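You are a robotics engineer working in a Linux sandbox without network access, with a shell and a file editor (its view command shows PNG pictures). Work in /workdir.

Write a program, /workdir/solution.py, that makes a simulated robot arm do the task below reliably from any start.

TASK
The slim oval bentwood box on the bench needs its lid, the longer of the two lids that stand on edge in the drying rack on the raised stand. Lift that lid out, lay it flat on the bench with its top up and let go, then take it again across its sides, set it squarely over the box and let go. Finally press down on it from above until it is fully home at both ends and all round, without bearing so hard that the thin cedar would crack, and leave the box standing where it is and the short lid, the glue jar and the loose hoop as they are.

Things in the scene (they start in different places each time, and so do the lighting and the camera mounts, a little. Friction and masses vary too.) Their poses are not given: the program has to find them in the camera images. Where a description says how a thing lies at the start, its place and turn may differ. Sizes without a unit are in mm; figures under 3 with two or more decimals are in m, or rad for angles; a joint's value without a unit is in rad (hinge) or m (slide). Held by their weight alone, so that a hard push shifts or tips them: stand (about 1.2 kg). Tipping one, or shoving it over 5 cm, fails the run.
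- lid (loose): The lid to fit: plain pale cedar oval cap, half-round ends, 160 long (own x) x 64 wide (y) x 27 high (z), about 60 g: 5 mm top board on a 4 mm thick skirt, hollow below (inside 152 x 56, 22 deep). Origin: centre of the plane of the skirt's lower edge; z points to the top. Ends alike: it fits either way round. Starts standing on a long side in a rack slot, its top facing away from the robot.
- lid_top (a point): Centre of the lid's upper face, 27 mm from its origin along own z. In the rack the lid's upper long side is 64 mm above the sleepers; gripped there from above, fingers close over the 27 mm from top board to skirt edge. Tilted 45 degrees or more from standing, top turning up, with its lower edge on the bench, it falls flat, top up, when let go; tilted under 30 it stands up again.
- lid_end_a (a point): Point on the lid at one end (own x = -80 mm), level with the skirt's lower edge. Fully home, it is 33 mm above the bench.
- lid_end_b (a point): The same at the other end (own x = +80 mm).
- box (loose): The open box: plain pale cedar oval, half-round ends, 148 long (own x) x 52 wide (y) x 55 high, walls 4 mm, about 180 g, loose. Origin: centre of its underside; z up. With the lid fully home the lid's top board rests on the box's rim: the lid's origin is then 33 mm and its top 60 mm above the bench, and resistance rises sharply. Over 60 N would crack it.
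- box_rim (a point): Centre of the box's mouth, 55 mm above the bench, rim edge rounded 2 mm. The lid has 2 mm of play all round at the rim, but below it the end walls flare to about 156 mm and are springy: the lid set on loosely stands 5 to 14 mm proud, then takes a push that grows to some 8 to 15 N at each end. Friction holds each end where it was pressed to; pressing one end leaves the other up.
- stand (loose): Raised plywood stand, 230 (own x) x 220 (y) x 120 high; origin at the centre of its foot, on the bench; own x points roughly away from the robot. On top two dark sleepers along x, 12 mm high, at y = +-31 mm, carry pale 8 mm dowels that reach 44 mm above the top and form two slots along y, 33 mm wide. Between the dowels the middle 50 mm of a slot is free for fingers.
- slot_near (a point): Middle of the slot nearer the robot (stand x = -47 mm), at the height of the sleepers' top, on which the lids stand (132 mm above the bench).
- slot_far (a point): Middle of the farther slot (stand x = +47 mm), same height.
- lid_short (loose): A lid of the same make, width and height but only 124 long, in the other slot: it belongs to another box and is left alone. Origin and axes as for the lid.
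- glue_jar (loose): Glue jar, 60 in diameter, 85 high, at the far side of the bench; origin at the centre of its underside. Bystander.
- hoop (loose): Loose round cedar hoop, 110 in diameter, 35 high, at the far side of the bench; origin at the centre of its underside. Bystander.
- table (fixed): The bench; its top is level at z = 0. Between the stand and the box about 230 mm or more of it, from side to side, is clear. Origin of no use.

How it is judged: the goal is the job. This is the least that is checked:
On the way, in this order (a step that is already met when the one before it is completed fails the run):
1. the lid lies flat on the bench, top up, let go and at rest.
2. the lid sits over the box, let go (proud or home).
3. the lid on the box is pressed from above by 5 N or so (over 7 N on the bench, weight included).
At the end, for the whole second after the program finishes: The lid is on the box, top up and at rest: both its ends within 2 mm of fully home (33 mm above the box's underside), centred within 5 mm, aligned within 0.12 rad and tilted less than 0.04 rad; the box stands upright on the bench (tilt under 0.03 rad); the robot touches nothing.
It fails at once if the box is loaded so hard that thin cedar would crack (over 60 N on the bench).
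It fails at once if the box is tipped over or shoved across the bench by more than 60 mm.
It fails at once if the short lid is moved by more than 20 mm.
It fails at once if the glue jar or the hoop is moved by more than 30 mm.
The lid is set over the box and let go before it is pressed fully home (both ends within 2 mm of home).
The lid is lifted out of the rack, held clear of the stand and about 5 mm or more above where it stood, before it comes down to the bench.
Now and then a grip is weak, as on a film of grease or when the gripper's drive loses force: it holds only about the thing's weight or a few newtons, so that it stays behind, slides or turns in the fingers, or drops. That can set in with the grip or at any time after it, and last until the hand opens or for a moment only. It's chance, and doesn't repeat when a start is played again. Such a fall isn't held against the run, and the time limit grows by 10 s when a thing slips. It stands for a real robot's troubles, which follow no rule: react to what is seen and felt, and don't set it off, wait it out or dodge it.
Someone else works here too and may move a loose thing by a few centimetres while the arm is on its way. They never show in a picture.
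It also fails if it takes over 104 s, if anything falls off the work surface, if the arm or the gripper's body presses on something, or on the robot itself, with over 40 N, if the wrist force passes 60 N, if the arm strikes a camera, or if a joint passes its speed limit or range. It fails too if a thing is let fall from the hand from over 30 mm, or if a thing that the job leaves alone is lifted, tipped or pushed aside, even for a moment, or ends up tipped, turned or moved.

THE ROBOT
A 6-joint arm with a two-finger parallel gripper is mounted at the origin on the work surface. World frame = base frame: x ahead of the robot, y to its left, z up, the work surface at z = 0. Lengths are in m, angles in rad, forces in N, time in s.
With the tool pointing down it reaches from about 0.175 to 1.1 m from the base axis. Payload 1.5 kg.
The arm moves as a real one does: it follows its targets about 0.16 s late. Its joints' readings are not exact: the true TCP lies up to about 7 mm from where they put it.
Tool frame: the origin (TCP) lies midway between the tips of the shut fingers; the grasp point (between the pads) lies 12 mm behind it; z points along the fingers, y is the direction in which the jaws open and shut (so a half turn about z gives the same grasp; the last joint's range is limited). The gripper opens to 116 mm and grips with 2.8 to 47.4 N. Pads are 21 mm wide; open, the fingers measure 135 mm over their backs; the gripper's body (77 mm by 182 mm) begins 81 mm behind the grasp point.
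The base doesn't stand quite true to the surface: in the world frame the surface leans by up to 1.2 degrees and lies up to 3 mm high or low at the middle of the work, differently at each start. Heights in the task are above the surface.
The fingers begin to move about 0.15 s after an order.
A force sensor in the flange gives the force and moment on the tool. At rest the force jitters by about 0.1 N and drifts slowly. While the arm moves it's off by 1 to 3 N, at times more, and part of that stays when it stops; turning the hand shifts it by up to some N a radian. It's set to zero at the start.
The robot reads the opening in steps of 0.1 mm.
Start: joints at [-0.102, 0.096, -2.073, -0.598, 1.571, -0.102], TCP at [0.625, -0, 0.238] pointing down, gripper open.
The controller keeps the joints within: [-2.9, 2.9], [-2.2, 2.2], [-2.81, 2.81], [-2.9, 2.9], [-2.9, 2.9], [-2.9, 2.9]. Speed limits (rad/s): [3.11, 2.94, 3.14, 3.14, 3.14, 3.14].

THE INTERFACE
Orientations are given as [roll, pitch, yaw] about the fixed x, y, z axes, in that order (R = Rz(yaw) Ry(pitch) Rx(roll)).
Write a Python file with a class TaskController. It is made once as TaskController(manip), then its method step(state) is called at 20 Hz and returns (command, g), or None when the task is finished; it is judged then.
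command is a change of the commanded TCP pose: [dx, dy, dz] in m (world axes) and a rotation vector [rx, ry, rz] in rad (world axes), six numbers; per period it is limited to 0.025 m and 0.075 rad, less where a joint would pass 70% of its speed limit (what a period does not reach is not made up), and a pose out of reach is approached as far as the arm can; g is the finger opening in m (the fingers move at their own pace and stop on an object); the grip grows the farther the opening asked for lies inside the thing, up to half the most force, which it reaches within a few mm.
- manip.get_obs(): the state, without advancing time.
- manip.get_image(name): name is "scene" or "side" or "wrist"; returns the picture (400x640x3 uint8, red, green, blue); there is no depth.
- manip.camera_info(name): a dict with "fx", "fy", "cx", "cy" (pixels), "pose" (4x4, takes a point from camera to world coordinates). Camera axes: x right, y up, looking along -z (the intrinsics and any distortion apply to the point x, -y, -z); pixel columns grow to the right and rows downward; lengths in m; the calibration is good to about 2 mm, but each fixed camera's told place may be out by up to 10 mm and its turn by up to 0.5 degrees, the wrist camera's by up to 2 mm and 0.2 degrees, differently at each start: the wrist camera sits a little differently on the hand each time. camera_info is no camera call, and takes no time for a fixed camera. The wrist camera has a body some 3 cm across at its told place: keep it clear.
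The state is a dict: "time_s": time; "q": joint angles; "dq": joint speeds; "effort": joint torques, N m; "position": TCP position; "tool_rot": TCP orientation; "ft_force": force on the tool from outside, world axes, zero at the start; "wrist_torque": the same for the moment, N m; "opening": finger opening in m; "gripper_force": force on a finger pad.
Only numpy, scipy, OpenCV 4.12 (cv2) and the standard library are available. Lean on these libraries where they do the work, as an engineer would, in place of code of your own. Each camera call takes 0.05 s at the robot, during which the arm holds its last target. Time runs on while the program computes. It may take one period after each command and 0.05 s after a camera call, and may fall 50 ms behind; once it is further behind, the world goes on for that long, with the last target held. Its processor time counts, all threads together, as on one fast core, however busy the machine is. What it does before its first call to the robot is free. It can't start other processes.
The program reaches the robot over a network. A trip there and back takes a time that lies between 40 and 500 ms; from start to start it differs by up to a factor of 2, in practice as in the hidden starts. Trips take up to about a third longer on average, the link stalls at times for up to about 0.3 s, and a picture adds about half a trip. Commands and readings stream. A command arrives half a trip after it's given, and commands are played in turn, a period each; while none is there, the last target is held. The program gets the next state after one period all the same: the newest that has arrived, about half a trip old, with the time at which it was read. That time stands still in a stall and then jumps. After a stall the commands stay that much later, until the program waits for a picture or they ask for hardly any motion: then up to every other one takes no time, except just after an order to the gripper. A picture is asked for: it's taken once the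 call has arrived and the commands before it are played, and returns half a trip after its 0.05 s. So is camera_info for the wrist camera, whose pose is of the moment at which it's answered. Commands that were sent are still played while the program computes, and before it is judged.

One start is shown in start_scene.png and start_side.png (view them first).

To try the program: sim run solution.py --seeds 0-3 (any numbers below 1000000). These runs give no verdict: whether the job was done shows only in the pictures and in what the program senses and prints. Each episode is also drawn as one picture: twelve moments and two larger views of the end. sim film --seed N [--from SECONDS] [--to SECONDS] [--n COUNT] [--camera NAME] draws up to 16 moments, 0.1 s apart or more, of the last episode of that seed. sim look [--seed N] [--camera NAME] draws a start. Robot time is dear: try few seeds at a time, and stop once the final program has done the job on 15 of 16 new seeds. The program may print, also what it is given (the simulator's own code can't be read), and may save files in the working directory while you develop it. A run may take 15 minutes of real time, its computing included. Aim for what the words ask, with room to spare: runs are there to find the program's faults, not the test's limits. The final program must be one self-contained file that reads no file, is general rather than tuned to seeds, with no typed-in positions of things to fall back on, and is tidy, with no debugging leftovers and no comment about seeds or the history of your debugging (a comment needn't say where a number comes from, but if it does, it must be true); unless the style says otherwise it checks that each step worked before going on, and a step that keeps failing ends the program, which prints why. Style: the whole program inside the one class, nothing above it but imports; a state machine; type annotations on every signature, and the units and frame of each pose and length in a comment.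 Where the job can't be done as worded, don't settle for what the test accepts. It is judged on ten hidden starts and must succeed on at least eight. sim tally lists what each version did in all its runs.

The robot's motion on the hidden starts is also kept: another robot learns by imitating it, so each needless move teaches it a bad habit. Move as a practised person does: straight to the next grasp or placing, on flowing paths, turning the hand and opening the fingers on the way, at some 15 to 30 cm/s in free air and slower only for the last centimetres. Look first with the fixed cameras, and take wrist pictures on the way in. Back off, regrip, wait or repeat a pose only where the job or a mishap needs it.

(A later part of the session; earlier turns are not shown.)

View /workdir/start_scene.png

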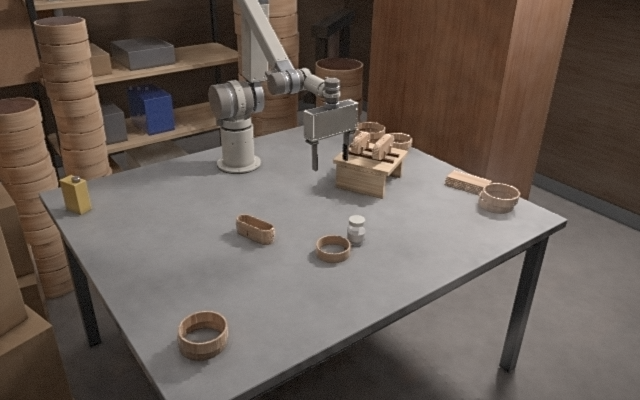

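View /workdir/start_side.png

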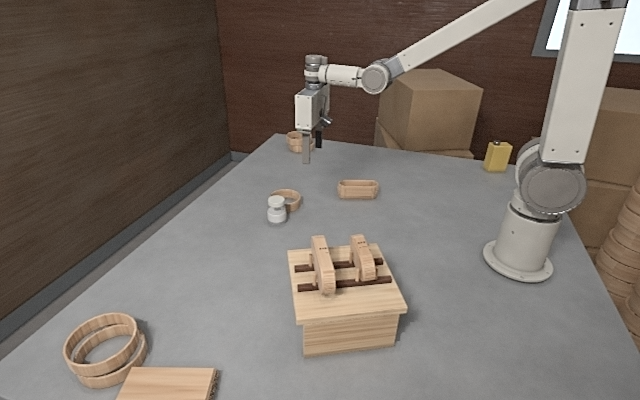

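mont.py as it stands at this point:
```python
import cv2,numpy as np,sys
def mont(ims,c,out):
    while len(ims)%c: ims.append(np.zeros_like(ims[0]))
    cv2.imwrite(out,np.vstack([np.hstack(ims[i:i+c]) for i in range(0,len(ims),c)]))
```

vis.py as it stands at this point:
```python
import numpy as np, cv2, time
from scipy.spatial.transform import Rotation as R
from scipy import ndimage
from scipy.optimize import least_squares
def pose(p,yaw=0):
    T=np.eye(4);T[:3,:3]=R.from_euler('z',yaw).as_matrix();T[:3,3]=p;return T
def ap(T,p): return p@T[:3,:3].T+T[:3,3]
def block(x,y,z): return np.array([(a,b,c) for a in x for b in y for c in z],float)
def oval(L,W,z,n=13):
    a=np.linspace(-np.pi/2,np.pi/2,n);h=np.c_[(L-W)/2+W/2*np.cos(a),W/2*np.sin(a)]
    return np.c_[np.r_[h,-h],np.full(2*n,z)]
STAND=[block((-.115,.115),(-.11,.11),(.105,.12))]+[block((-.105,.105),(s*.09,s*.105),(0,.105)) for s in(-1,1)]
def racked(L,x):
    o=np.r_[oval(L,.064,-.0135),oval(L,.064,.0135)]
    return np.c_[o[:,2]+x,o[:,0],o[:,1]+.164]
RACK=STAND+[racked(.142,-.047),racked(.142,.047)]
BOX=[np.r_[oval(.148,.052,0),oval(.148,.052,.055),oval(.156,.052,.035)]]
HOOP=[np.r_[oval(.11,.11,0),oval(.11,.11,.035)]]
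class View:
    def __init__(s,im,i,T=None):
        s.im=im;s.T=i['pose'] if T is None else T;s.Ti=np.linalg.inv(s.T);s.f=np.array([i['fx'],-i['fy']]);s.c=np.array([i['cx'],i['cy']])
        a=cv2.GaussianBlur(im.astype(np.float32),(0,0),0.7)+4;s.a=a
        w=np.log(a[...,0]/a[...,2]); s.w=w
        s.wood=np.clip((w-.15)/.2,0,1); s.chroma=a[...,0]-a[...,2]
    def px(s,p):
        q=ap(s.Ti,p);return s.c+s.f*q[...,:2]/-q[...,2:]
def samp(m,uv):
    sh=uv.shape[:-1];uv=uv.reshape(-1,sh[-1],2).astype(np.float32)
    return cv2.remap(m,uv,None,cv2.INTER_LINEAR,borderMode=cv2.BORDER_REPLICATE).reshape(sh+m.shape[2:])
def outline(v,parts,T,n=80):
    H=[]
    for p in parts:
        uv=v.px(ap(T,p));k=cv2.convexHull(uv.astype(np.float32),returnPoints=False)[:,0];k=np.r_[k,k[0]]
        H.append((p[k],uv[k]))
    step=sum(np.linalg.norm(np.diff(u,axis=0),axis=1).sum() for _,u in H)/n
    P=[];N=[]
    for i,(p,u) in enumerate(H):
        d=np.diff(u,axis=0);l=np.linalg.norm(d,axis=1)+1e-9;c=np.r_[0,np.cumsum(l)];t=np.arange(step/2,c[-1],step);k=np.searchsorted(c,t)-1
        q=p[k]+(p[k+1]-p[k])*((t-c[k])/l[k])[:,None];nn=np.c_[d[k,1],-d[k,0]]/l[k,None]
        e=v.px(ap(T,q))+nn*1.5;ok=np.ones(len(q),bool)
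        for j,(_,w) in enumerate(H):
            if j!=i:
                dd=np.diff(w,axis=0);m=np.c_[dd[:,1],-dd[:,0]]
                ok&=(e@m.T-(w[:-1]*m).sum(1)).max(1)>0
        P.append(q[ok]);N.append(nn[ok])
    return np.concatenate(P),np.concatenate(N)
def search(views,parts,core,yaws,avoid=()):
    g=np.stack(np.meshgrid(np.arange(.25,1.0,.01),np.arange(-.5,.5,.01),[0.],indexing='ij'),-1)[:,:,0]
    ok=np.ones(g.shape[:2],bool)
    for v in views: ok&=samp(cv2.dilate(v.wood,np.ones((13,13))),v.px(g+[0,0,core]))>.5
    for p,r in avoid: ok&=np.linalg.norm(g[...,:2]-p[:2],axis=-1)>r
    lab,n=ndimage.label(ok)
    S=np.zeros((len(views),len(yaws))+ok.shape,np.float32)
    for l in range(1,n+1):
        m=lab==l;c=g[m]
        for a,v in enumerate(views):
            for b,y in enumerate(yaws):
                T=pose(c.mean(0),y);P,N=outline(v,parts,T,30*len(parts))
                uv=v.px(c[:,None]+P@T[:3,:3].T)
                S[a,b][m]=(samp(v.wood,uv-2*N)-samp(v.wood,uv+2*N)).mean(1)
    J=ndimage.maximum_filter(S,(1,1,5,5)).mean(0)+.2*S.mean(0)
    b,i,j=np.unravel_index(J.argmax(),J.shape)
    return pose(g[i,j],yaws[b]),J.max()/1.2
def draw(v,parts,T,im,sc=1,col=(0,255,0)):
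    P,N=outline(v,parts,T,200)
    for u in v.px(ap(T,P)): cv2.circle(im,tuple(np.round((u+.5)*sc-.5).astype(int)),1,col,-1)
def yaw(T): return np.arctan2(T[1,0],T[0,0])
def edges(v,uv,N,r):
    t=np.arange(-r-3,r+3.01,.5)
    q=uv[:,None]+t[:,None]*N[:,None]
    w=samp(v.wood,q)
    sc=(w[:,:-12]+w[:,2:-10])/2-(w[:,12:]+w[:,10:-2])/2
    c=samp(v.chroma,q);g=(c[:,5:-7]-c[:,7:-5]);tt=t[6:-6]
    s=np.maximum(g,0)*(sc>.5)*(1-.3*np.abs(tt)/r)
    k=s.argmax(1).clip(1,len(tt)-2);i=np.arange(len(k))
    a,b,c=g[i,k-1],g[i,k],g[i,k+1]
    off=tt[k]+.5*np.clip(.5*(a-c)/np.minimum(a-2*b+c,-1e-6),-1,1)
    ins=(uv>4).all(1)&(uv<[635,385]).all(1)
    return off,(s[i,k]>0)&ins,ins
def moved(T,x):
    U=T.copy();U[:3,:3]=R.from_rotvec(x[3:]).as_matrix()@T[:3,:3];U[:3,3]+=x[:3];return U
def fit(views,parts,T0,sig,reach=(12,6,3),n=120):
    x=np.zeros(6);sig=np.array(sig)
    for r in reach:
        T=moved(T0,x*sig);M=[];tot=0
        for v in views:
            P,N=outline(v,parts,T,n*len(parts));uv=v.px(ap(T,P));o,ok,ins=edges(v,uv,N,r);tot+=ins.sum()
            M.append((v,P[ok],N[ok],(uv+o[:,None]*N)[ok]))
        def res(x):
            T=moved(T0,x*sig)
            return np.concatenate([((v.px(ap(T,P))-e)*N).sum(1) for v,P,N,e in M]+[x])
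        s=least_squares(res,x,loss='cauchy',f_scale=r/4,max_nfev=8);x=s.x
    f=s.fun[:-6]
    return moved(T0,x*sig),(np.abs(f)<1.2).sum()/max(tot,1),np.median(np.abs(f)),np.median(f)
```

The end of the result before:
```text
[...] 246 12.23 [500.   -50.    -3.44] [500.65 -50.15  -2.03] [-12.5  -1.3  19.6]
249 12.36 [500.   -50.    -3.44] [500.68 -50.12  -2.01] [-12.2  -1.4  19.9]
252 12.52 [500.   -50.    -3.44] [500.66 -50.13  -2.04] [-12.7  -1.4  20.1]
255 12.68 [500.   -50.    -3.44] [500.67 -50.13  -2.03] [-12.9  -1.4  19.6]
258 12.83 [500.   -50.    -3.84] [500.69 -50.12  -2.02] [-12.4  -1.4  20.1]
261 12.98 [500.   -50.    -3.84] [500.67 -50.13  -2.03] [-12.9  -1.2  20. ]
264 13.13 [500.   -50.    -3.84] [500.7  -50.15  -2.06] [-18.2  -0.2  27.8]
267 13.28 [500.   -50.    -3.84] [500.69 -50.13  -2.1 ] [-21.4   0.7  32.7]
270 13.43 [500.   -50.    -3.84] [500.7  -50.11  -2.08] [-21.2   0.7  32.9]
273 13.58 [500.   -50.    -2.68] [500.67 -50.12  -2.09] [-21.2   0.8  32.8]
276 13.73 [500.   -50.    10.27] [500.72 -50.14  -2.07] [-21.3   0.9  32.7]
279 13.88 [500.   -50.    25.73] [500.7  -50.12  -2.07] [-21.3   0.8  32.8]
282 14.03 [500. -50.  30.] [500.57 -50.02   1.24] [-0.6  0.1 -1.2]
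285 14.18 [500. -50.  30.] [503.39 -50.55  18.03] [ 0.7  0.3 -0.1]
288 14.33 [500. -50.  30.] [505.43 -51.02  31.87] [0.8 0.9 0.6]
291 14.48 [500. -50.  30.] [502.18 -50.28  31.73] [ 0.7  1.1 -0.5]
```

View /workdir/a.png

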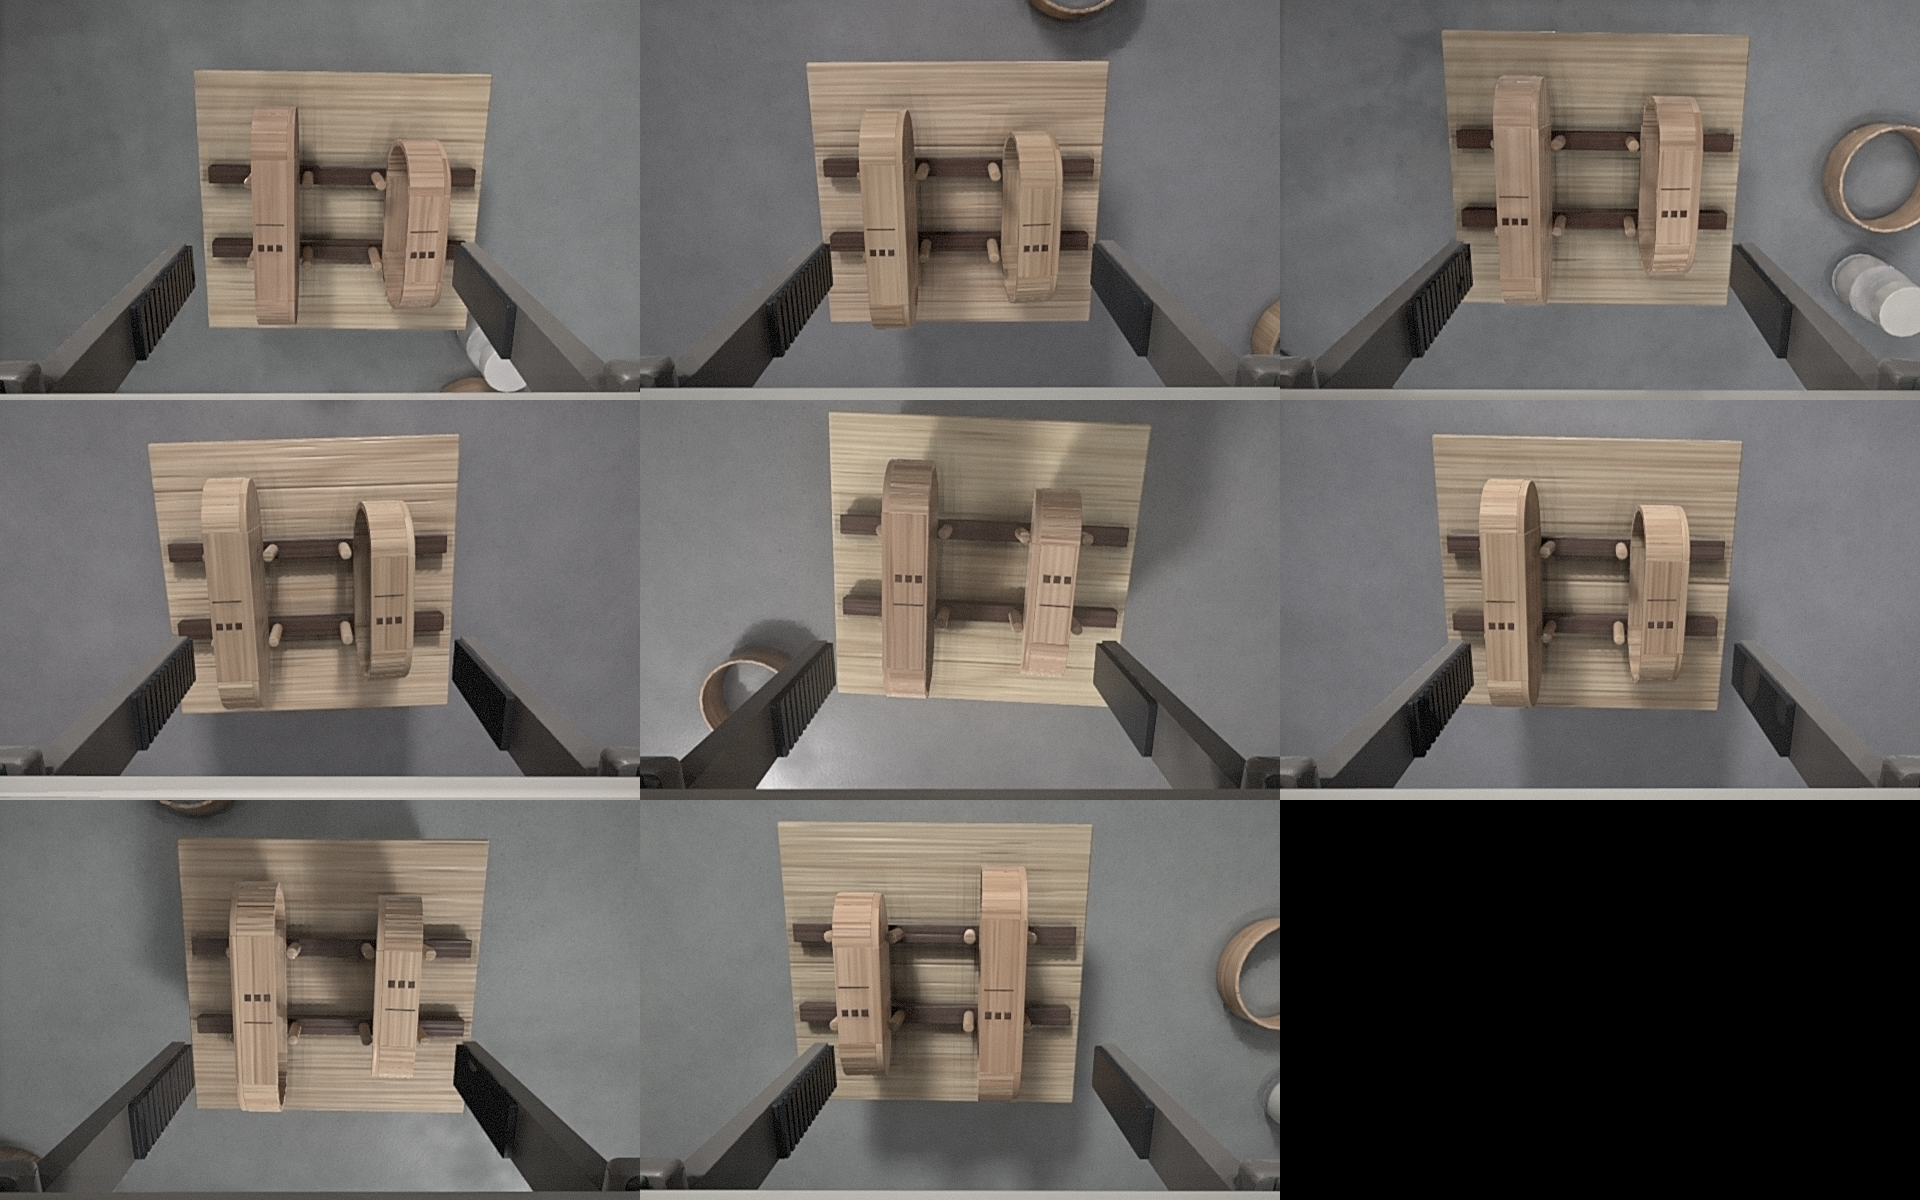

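```bash
cd /workdir; cat > t3.py <<'E'
from vis import *
from mont import *
import pickle
np.set_printoptions(precision=2,suppress=True,linewidth=200)
o=[]
def slot(v,S,L,x):
    parts=[racked(L,x)];P,N=outline(v,parts,S,160)
    g=np.stack(np.meshgrid(np.arange(-4,4.1,1)*1e-3,np.arange(-14,14.1,1)*1e-3,[0.],indexing='ij'),-1).reshape(-1,3)
    uv=v.px(ap(S,g[:,None]+P))
    l=np.log(v.a);f=np.dstack([l[...,1],4*(l[...,0]-l[...,1]),3*(l[...,1]-l[...,2])])
    d=np.linalg.norm(samp(f,uv+1.5*N)-samp(f,uv-1.5*N),axis=-1);d=np.minimum(d,.3)
    end=np.abs(P[:,1])>L/2-.016
    s=d[:,end].mean(1)+d[:,~end].mean(1)*.5;k=s.argmax()
    return s[k],g[k]
for k in range(8):
    tag,im,ci,st,S=pickle.load(open(f'data/p1_{k}.pkl','rb'))[1][0]
    v=View(im,ci);t=time.time()
    S2,q,m,b=fit([v],STAND[:1],S,[.02,.02,.005,.005,.005,.1],(30,10,3))
    r={(L,x):slot(v,S2,L,x) for L in(.16,.124) for x in(-.047,.047)}
    a=r[.16,-.047][0]+r[.124,.047][0];c=r[.16,.047][0]+r[.124,-.047][0]
    x=-.047 if a>c else .047
    print(k,(S2[:3,3]-S[:3,3])*1e3,round(S2[2,3]*1e3,1),np.degrees(S2[2,:2]),np.array([q,m,b]),np.array([a,c]),np.array([x[0] for x in r.values()]),r[.16,x][1]*1e3,r[.124,-x][1]*1e3,round(time.time()-t,2))
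    I=cv2.resize(im[:,:,::-1],None,fx=2,fy=2);draw(v,STAND[:1],S2,I,2)
    draw(v,[racked(.16,x)+r[.16,x][1]],S2,I,2);draw(v,[racked(.124,-x)+r[.124,-x][1]],S2,I,2,(255,0,0));o.append(I[:700,260:1060])
mont(o,3,'a.png')
E
python3 t3.py
```

View /workdir/a.png

```text
0 [  9.78 -22.11 -10.55] 1.0 [-0.14  0.58] [0.25 0.17 0.1 ] [0.61 0.55] [0.35 0.2  0.35 0.25] [-1.  4.  0.] [1. 2. 0.] 0.03
1 [ -5.99  -8.94 -12.22] -12.3 [0.65 1.15] [ 0.63  0.33 -0.  ] [0.59 0.44] [0.35 0.17 0.26 0.24] [ 0. -4.  0.] [ 3. -3.  0.] 0.02
2 [-7.4   9.39 -8.67] -8.2 [-2.07 -0.65] [ 0.45  0.26 -0.02] [0.56 0.41] [0.29 0.2  0.21 0.27] [-4. -4.  0.] [-1.  2.  0.] 0.03
3 [-8.11  9.74 -5.81] -15.6 [-0.29  0.45] [ 0.67  0.24 -0.01] [0.55 0.49] [0.29 0.27 0.22 0.26] [0. 1. 0.] [ 2. 13.  0.] 0.03
4 [ -8.35 -18.21   0.96] -8.1 [-0.    0.01] [ 0.09  0.04 -0.  ] [0.44 0.53] [0.19 0.34 0.2  0.25] [3. 3. 0.] [ 0. -2.  0.] 0.02
5 [-11.71   8.41  -7.19] -15.0 [-0.09  0.1 ] [0.69 0.25 0.03] [0.67 0.44] [0.39 0.21 0.23 0.28] [-2. -1.  0.] [1. 2. 0.] 0.03
6 [-4.18 -3.66 -3.77] -2.1 [0.05 0.19] [0.34 0.33 0.04] [0.51 0.59] [0.2  0.34 0.25 0.31] [2. 2. 0.] [3. 8. 0.] 0.03
7 [-9.67 23.47 -2.5 ] -14.1 [ 0.13 -0.03] [ 0.23  0.35 -0.06] [0.58 0.67] [0.25 0.34 0.32 0.33] [ 0. -5.  0.] [ 0. -3.  0.] 0.03
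```

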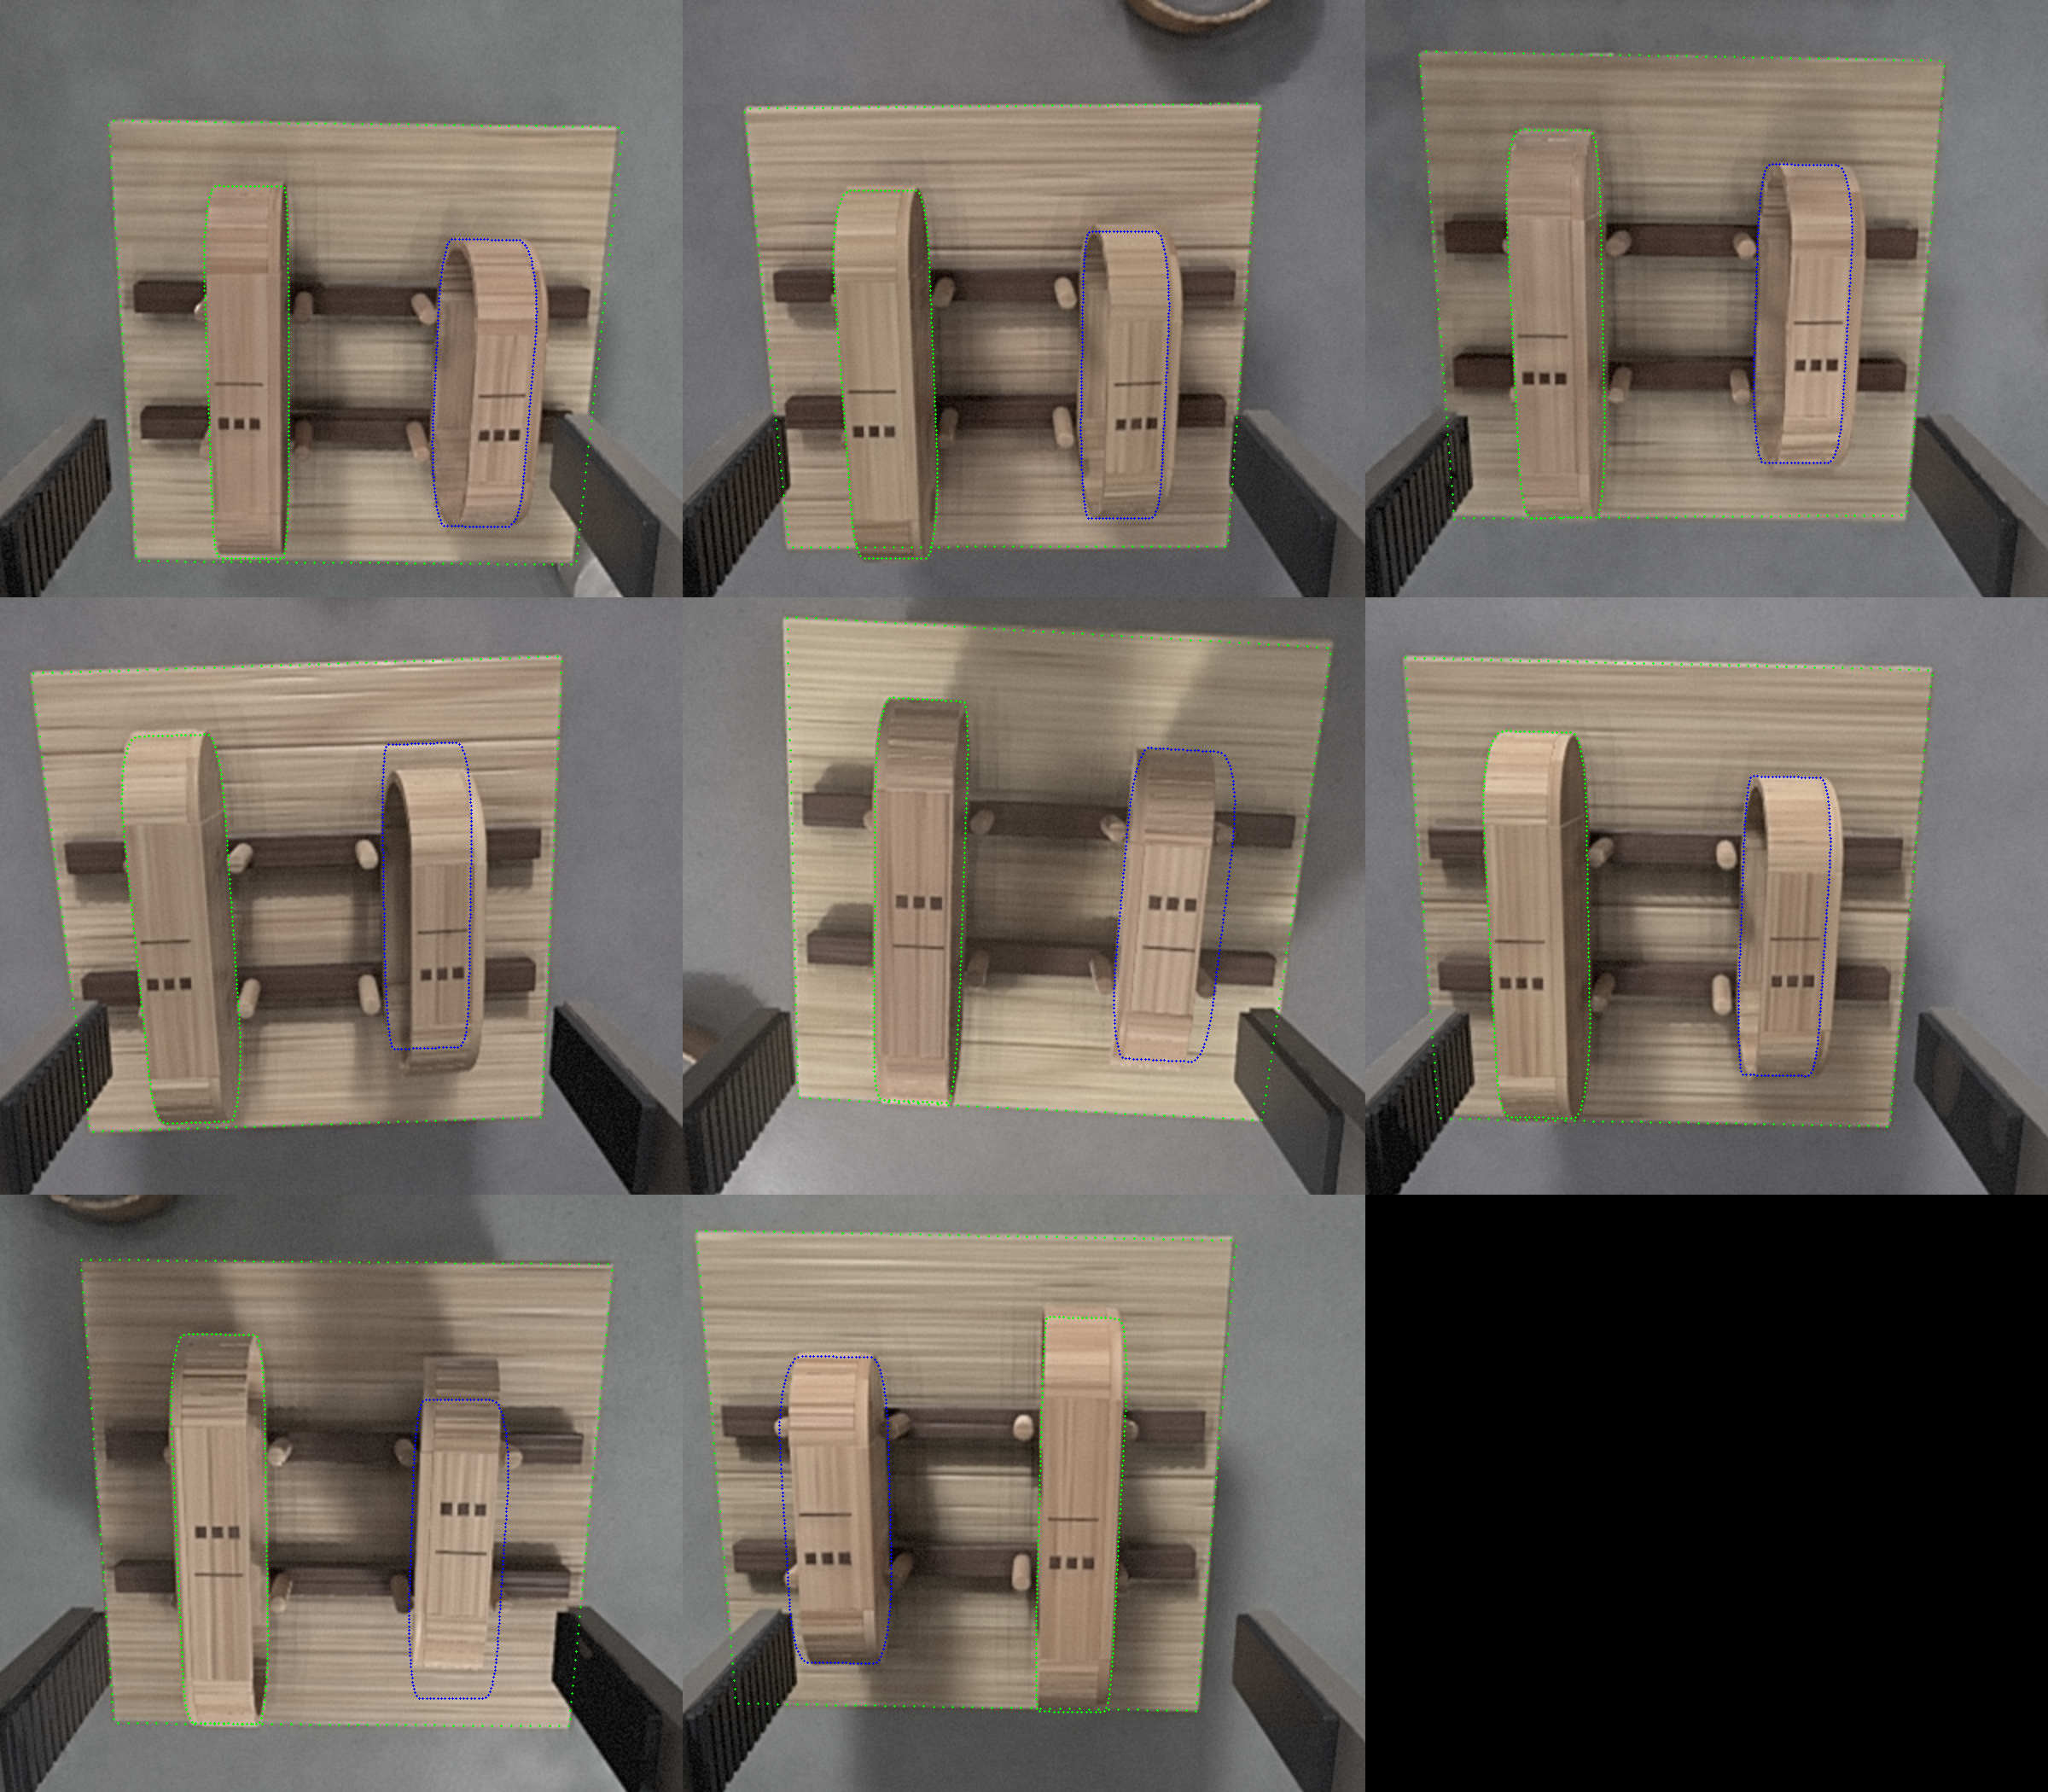

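```bash
cd /workdir; python3 - <<'E'
s=open('vis.py').read()
s=s.replace("s.wood=np.clip((w-.15)/.2,0,1); s.chroma=a[...,0]-a[...,2]","b=np.percentile(w[120::4,::4],25); s.b=b; s.wood=np.clip((w-b-.08)/.16,0,1); s.chroma=a[...,0]-np.exp(b)*a[...,2]")
open('vis.py','w').write(s)
E
cat > t3.py <<'E'
from vis import *
from mont import *
import pickle
np.set_printoptions(precision=2,suppress=True,linewidth=200)
o=[];o2=[]
def ends(v,S,x):
    l=np.log(v.a);f=np.dstack([l[...,1],4*(l[...,0]-l[...,1]),3*(l[...,1]-l[...,2])])
    E=[]
    for sg in(-1,1):
        g=np.stack(np.meshgrid(sg*np.arange(.070,.078,.001),x+np.arange(-.021,.0211,.0007),[.17],indexing='ij'),-1)[:,:,0][...,[1,0,2]]
        p=samp(f,v.px(ap(S,g)))
        d=np.linalg.norm(p[:,3:]-p[:,:-3],axis=-1);h=d.shape[1]//2
        E+=[np.median(d[:,:h].max(1)),np.median(d[:,h:].max(1))]
    return np.array(E)
for k in range(8):
    tag,im,ci,st,S=pickle.load(open(f'data/p1_{k}.pkl','rb'))[1][0]
    v=View(im,ci);t=time.time();S[2,3]=0
    S2,q,m,b=fit([v],STAND[:1],S,[.02,.02,.005,.005,.005,.1],(30,10,3))
    a,c=ends(v,S2,-.047),ends(v,S2,.047)
    print(k,round(v.b,2),S2[:3,3]*1e3,np.degrees(S2[2,:2]),np.array([q,m,b]),a,c,(np.log(a).mean()-np.log(c).mean()).round(2))
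    I=cv2.resize(im[:,:,::-1],None,fx=2,fy=2);draw(v,STAND[:1],S2,I,2);o.append(I[:700,260:1060])
    o2.append(cv2.cvtColor((v.wood*255).astype(np.uint8),8))
    P,N=outline(v,STAND[:1],S2,48);e,ok,_=edges(v,v.px(ap(S2,P)),N,4);print(np.where(ok,e,np.nan).round(1))
mont(o2,3,'a.png')
for tag,im,ci,st,B in pickle.load(open(f'data/p1_0.pkl','rb'))[1][1:5]:
    v=View(im,ci)
    for parts,T in((BOX,B),(HOOP,pose([.7,-.05,0]))):
        T=T.copy();T[2,3]=0
        T,q,m,b=fit([v],parts,T,[.02,.02,.01,.001,.001,.1],(40,20,10,3));print(T[:3,3]*1e3,np.array([yaw(T),q,m,b]),end='   ')
    print()
E
python3 t3.py
```

View /workdir/a.png

```text
0 -0.01 [602.6  260.57  -1.24] [-0.23  0.02] [ 0.93  0.11 -0.01] [0.35 0.7  0.16 0.72] [0.05 0.03 0.07 0.03] 2.24
[-0.1  0.5 -0.1  0.5  0.1 -0.  -0.2  nan  nan  nan  nan -0.   0.   0.3 -0.1  0.1  0.1  0.  -0.   0.1  0.1  0.2  0.5 -0.5 -0.1 -0.1 -0.   0.  -0.5 -0.   0.1 -0.1 -0.1  0.5  0.   0.2  0.5  0.1  0.1
 -0.5  0.3 -0.1 -0.2 -0.1 -0.1 -0.  -0.1  0.2]
1 -0.02 [ 535.08 -290.32  -10.81] [0.15 0.5 ] [0.86 0.12 0.01] [0.29 0.37 0.08 0.79] [0.04 0.07 0.04 0.03] 1.85
[ 0.1  0.1  0.   0.3  0.5  0.1  0.   0.5 -2.  -1.8 -0.  -0.5 -0.1 -0.5  0.5  0.5  0.1  0.1 -0.1  nan  nan -0.1  0.  -0.5  nan  nan  1.1 -0.1 -0.1 -0.1  0.   0.1  0.   0.2 -0.3 -0.1 -0.  -0.  -0.1
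 -0.1 -0.2  0.5  0.4  0.1  0.1  0.  -0.   0. ]
2 -0.02 [495.75 159.33  -6.79] [-0.45 -0.74] [ 0.89  0.15 -0.  ] [0.15 0.28 0.15 0.27] [0.03 0.03 0.05 0.05] 1.68
[-0.1  0.  -0.   0.5  0.5 -0.1 -0.4  0.  -0.5  nan  nan -0.1  0.1 -0.   0.3 -0.1  0.1 -0.   0.   0.9  1.   0.  -0.3 -2.3  nan  nan -0.4 -0.  -0.5 -0.1  0.1 -0.  -0.4 -0.  -0.1  0.3 -0.   0.   0.5
  1.  -0.5  0.2 -0.1 -0.4 -0.   0.3  0.2 -0.1]
3 -0.01 [ 541.02 -305.68  -14.15] [-0.6   0.53] [ 0.93  0.12 -0.  ] [0.37 0.13 0.14 0.53] [0.07 0.08 0.04 0.03] 1.52
[ 0.4 -0.1 -0.1 -0.1  0.3 -0.5 -0.5 -0.5 -0.5 -0.5 -0.4 -0.4 -0.4  0.1  0.1 -0.   0.  -0.1 -0.   0.3  0.5  0.5 -0.  -0.6  nan  nan  nan -0.3 -0.1 -0.   0.1 -0.2 -0.5 -0.1 -0.3  0.  -0.   0.5  0.1
 -0.   0.2 -0.2  0.1 -0.1 -0.5 -0.1 -0.1  0.1]
4 0.01 [ 528.4  -252.38   -5.28] [-1.35 -0.16] [0.91 0.13 0.03] [0.04 0.12 0.02 0.02] [0.15 0.52 0.91 0.23] -2.29
[ 0.5  0.2  0.   0.3  0.1 -0.1 -0.3 -0.  -0.2  nan  nan -4.   0.1  0.3  0.   0.   0.   0.1 -0.3  1.1  1.  -0.1 -0.5  nan -0.   0.  -0.5  0.4 -0.  -0.1  0.3 -0.1  0.  -0.2 -0.2 -0.4 -0.1 -0.1 -0.
 -0.2  0.1  0.2  0.2 -0.1  0.1  0.   0.  -0.4]
5 -0.03 [ 411.54 -249.38  -13.66] [0.32 0.19] [0.92 0.11 0.  ] [0.13 0.7  0.3  1.02] [0.08 0.04 0.04 0.03] 2.23
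[ 0.  -0.  -0.2  0.  -0.   0.1 -0.   0.5 -0.5 -0.5 -0.5 -0.4  0.2  0.   0.2  0.2 -0.  -0.3 -0.   0.6  1.3 -0.5 -0.3  nan  4.   nan -0.2 -0.5 -0.5 -0.2  0.  -0.3  0.2  0.4  0.5  0.1 -0.1  0.1 -0.2
  0.2 -0.   0.   0.   0.2 -0.1 -0.1 -0.1  0. ]
6 -0.01 [532.3  247.23  -1.39] [-0.87  0.14] [0.91 0.14 0.01] [0.04 0.17 0.02 0.02] [0.49 0.09 1.19 0.17] -1.91
[-0.1 -0.5 -0.4 -0.   0.4 -0.2 -0.1  0.   nan  nan  nan  0.   0.3 -0.1  0.2 -0.  -0.   0.  -0.2  1.3  1.6 -0.3 -0.1 -0.5  0.5  1.  -0.5 -0.4 -0.   0.4  0.2  0.  -0.1  0.   0.3  0.2  0.1  0.  -0.5
 -0.5  0.1  0.2  0.3  0.1  0.2  0.3 -0.  -0. ]
7 -0.0 [483.16 235.13 -13.19] [ 0.71 -0.67] [0.94 0.11 0.01] [1.26 0.19 0.02 0.02] [0.28 0.26 0.36 0.21] -0.94
[-0.1  0.5 -0.1  0.   0.1  0.2  0.   0.   0.4 -0.1 -0.2 -0.   0.5  0.   0.1  0.3  0.1  0.   0.4 -0.   0.1  0.2  nan  3.1  nan -0.1 -0.1  0.  -0.1 -0.2  0.   0.2  0.5 -0.   0.2  0.5  0.   0.1 -0.1
  0.5 -0.1 -0.1 -0.1  0.1 -0.5 -0.1 -0.2  0. ]
[ 591.11 -275.53   -7.59] [2.78 1.   0.18 0.02]   [712.31 -70.82  -5.38] [ 0.04  0.93  0.29 -0.02]   
[ 590.77 -274.91   -6.53] [2.78 0.88 0.21 0.07]   [711.83 -70.2   -4.26] [-0.01  0.82  0.27 -0.04]   
[ 577.1  -312.02  -54.74] [ 2.79  0.7   0.38 -0.08]   [711.64 -70.67  -3.45] [-0.    0.88  0.31 -0.01]   
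[ 591.24 -275.07   -6.17] [2.78 0.92 0.25 0.04]   [712.7  -70.75  -4.09] [-0.21  1.    0.26  0.02]
```

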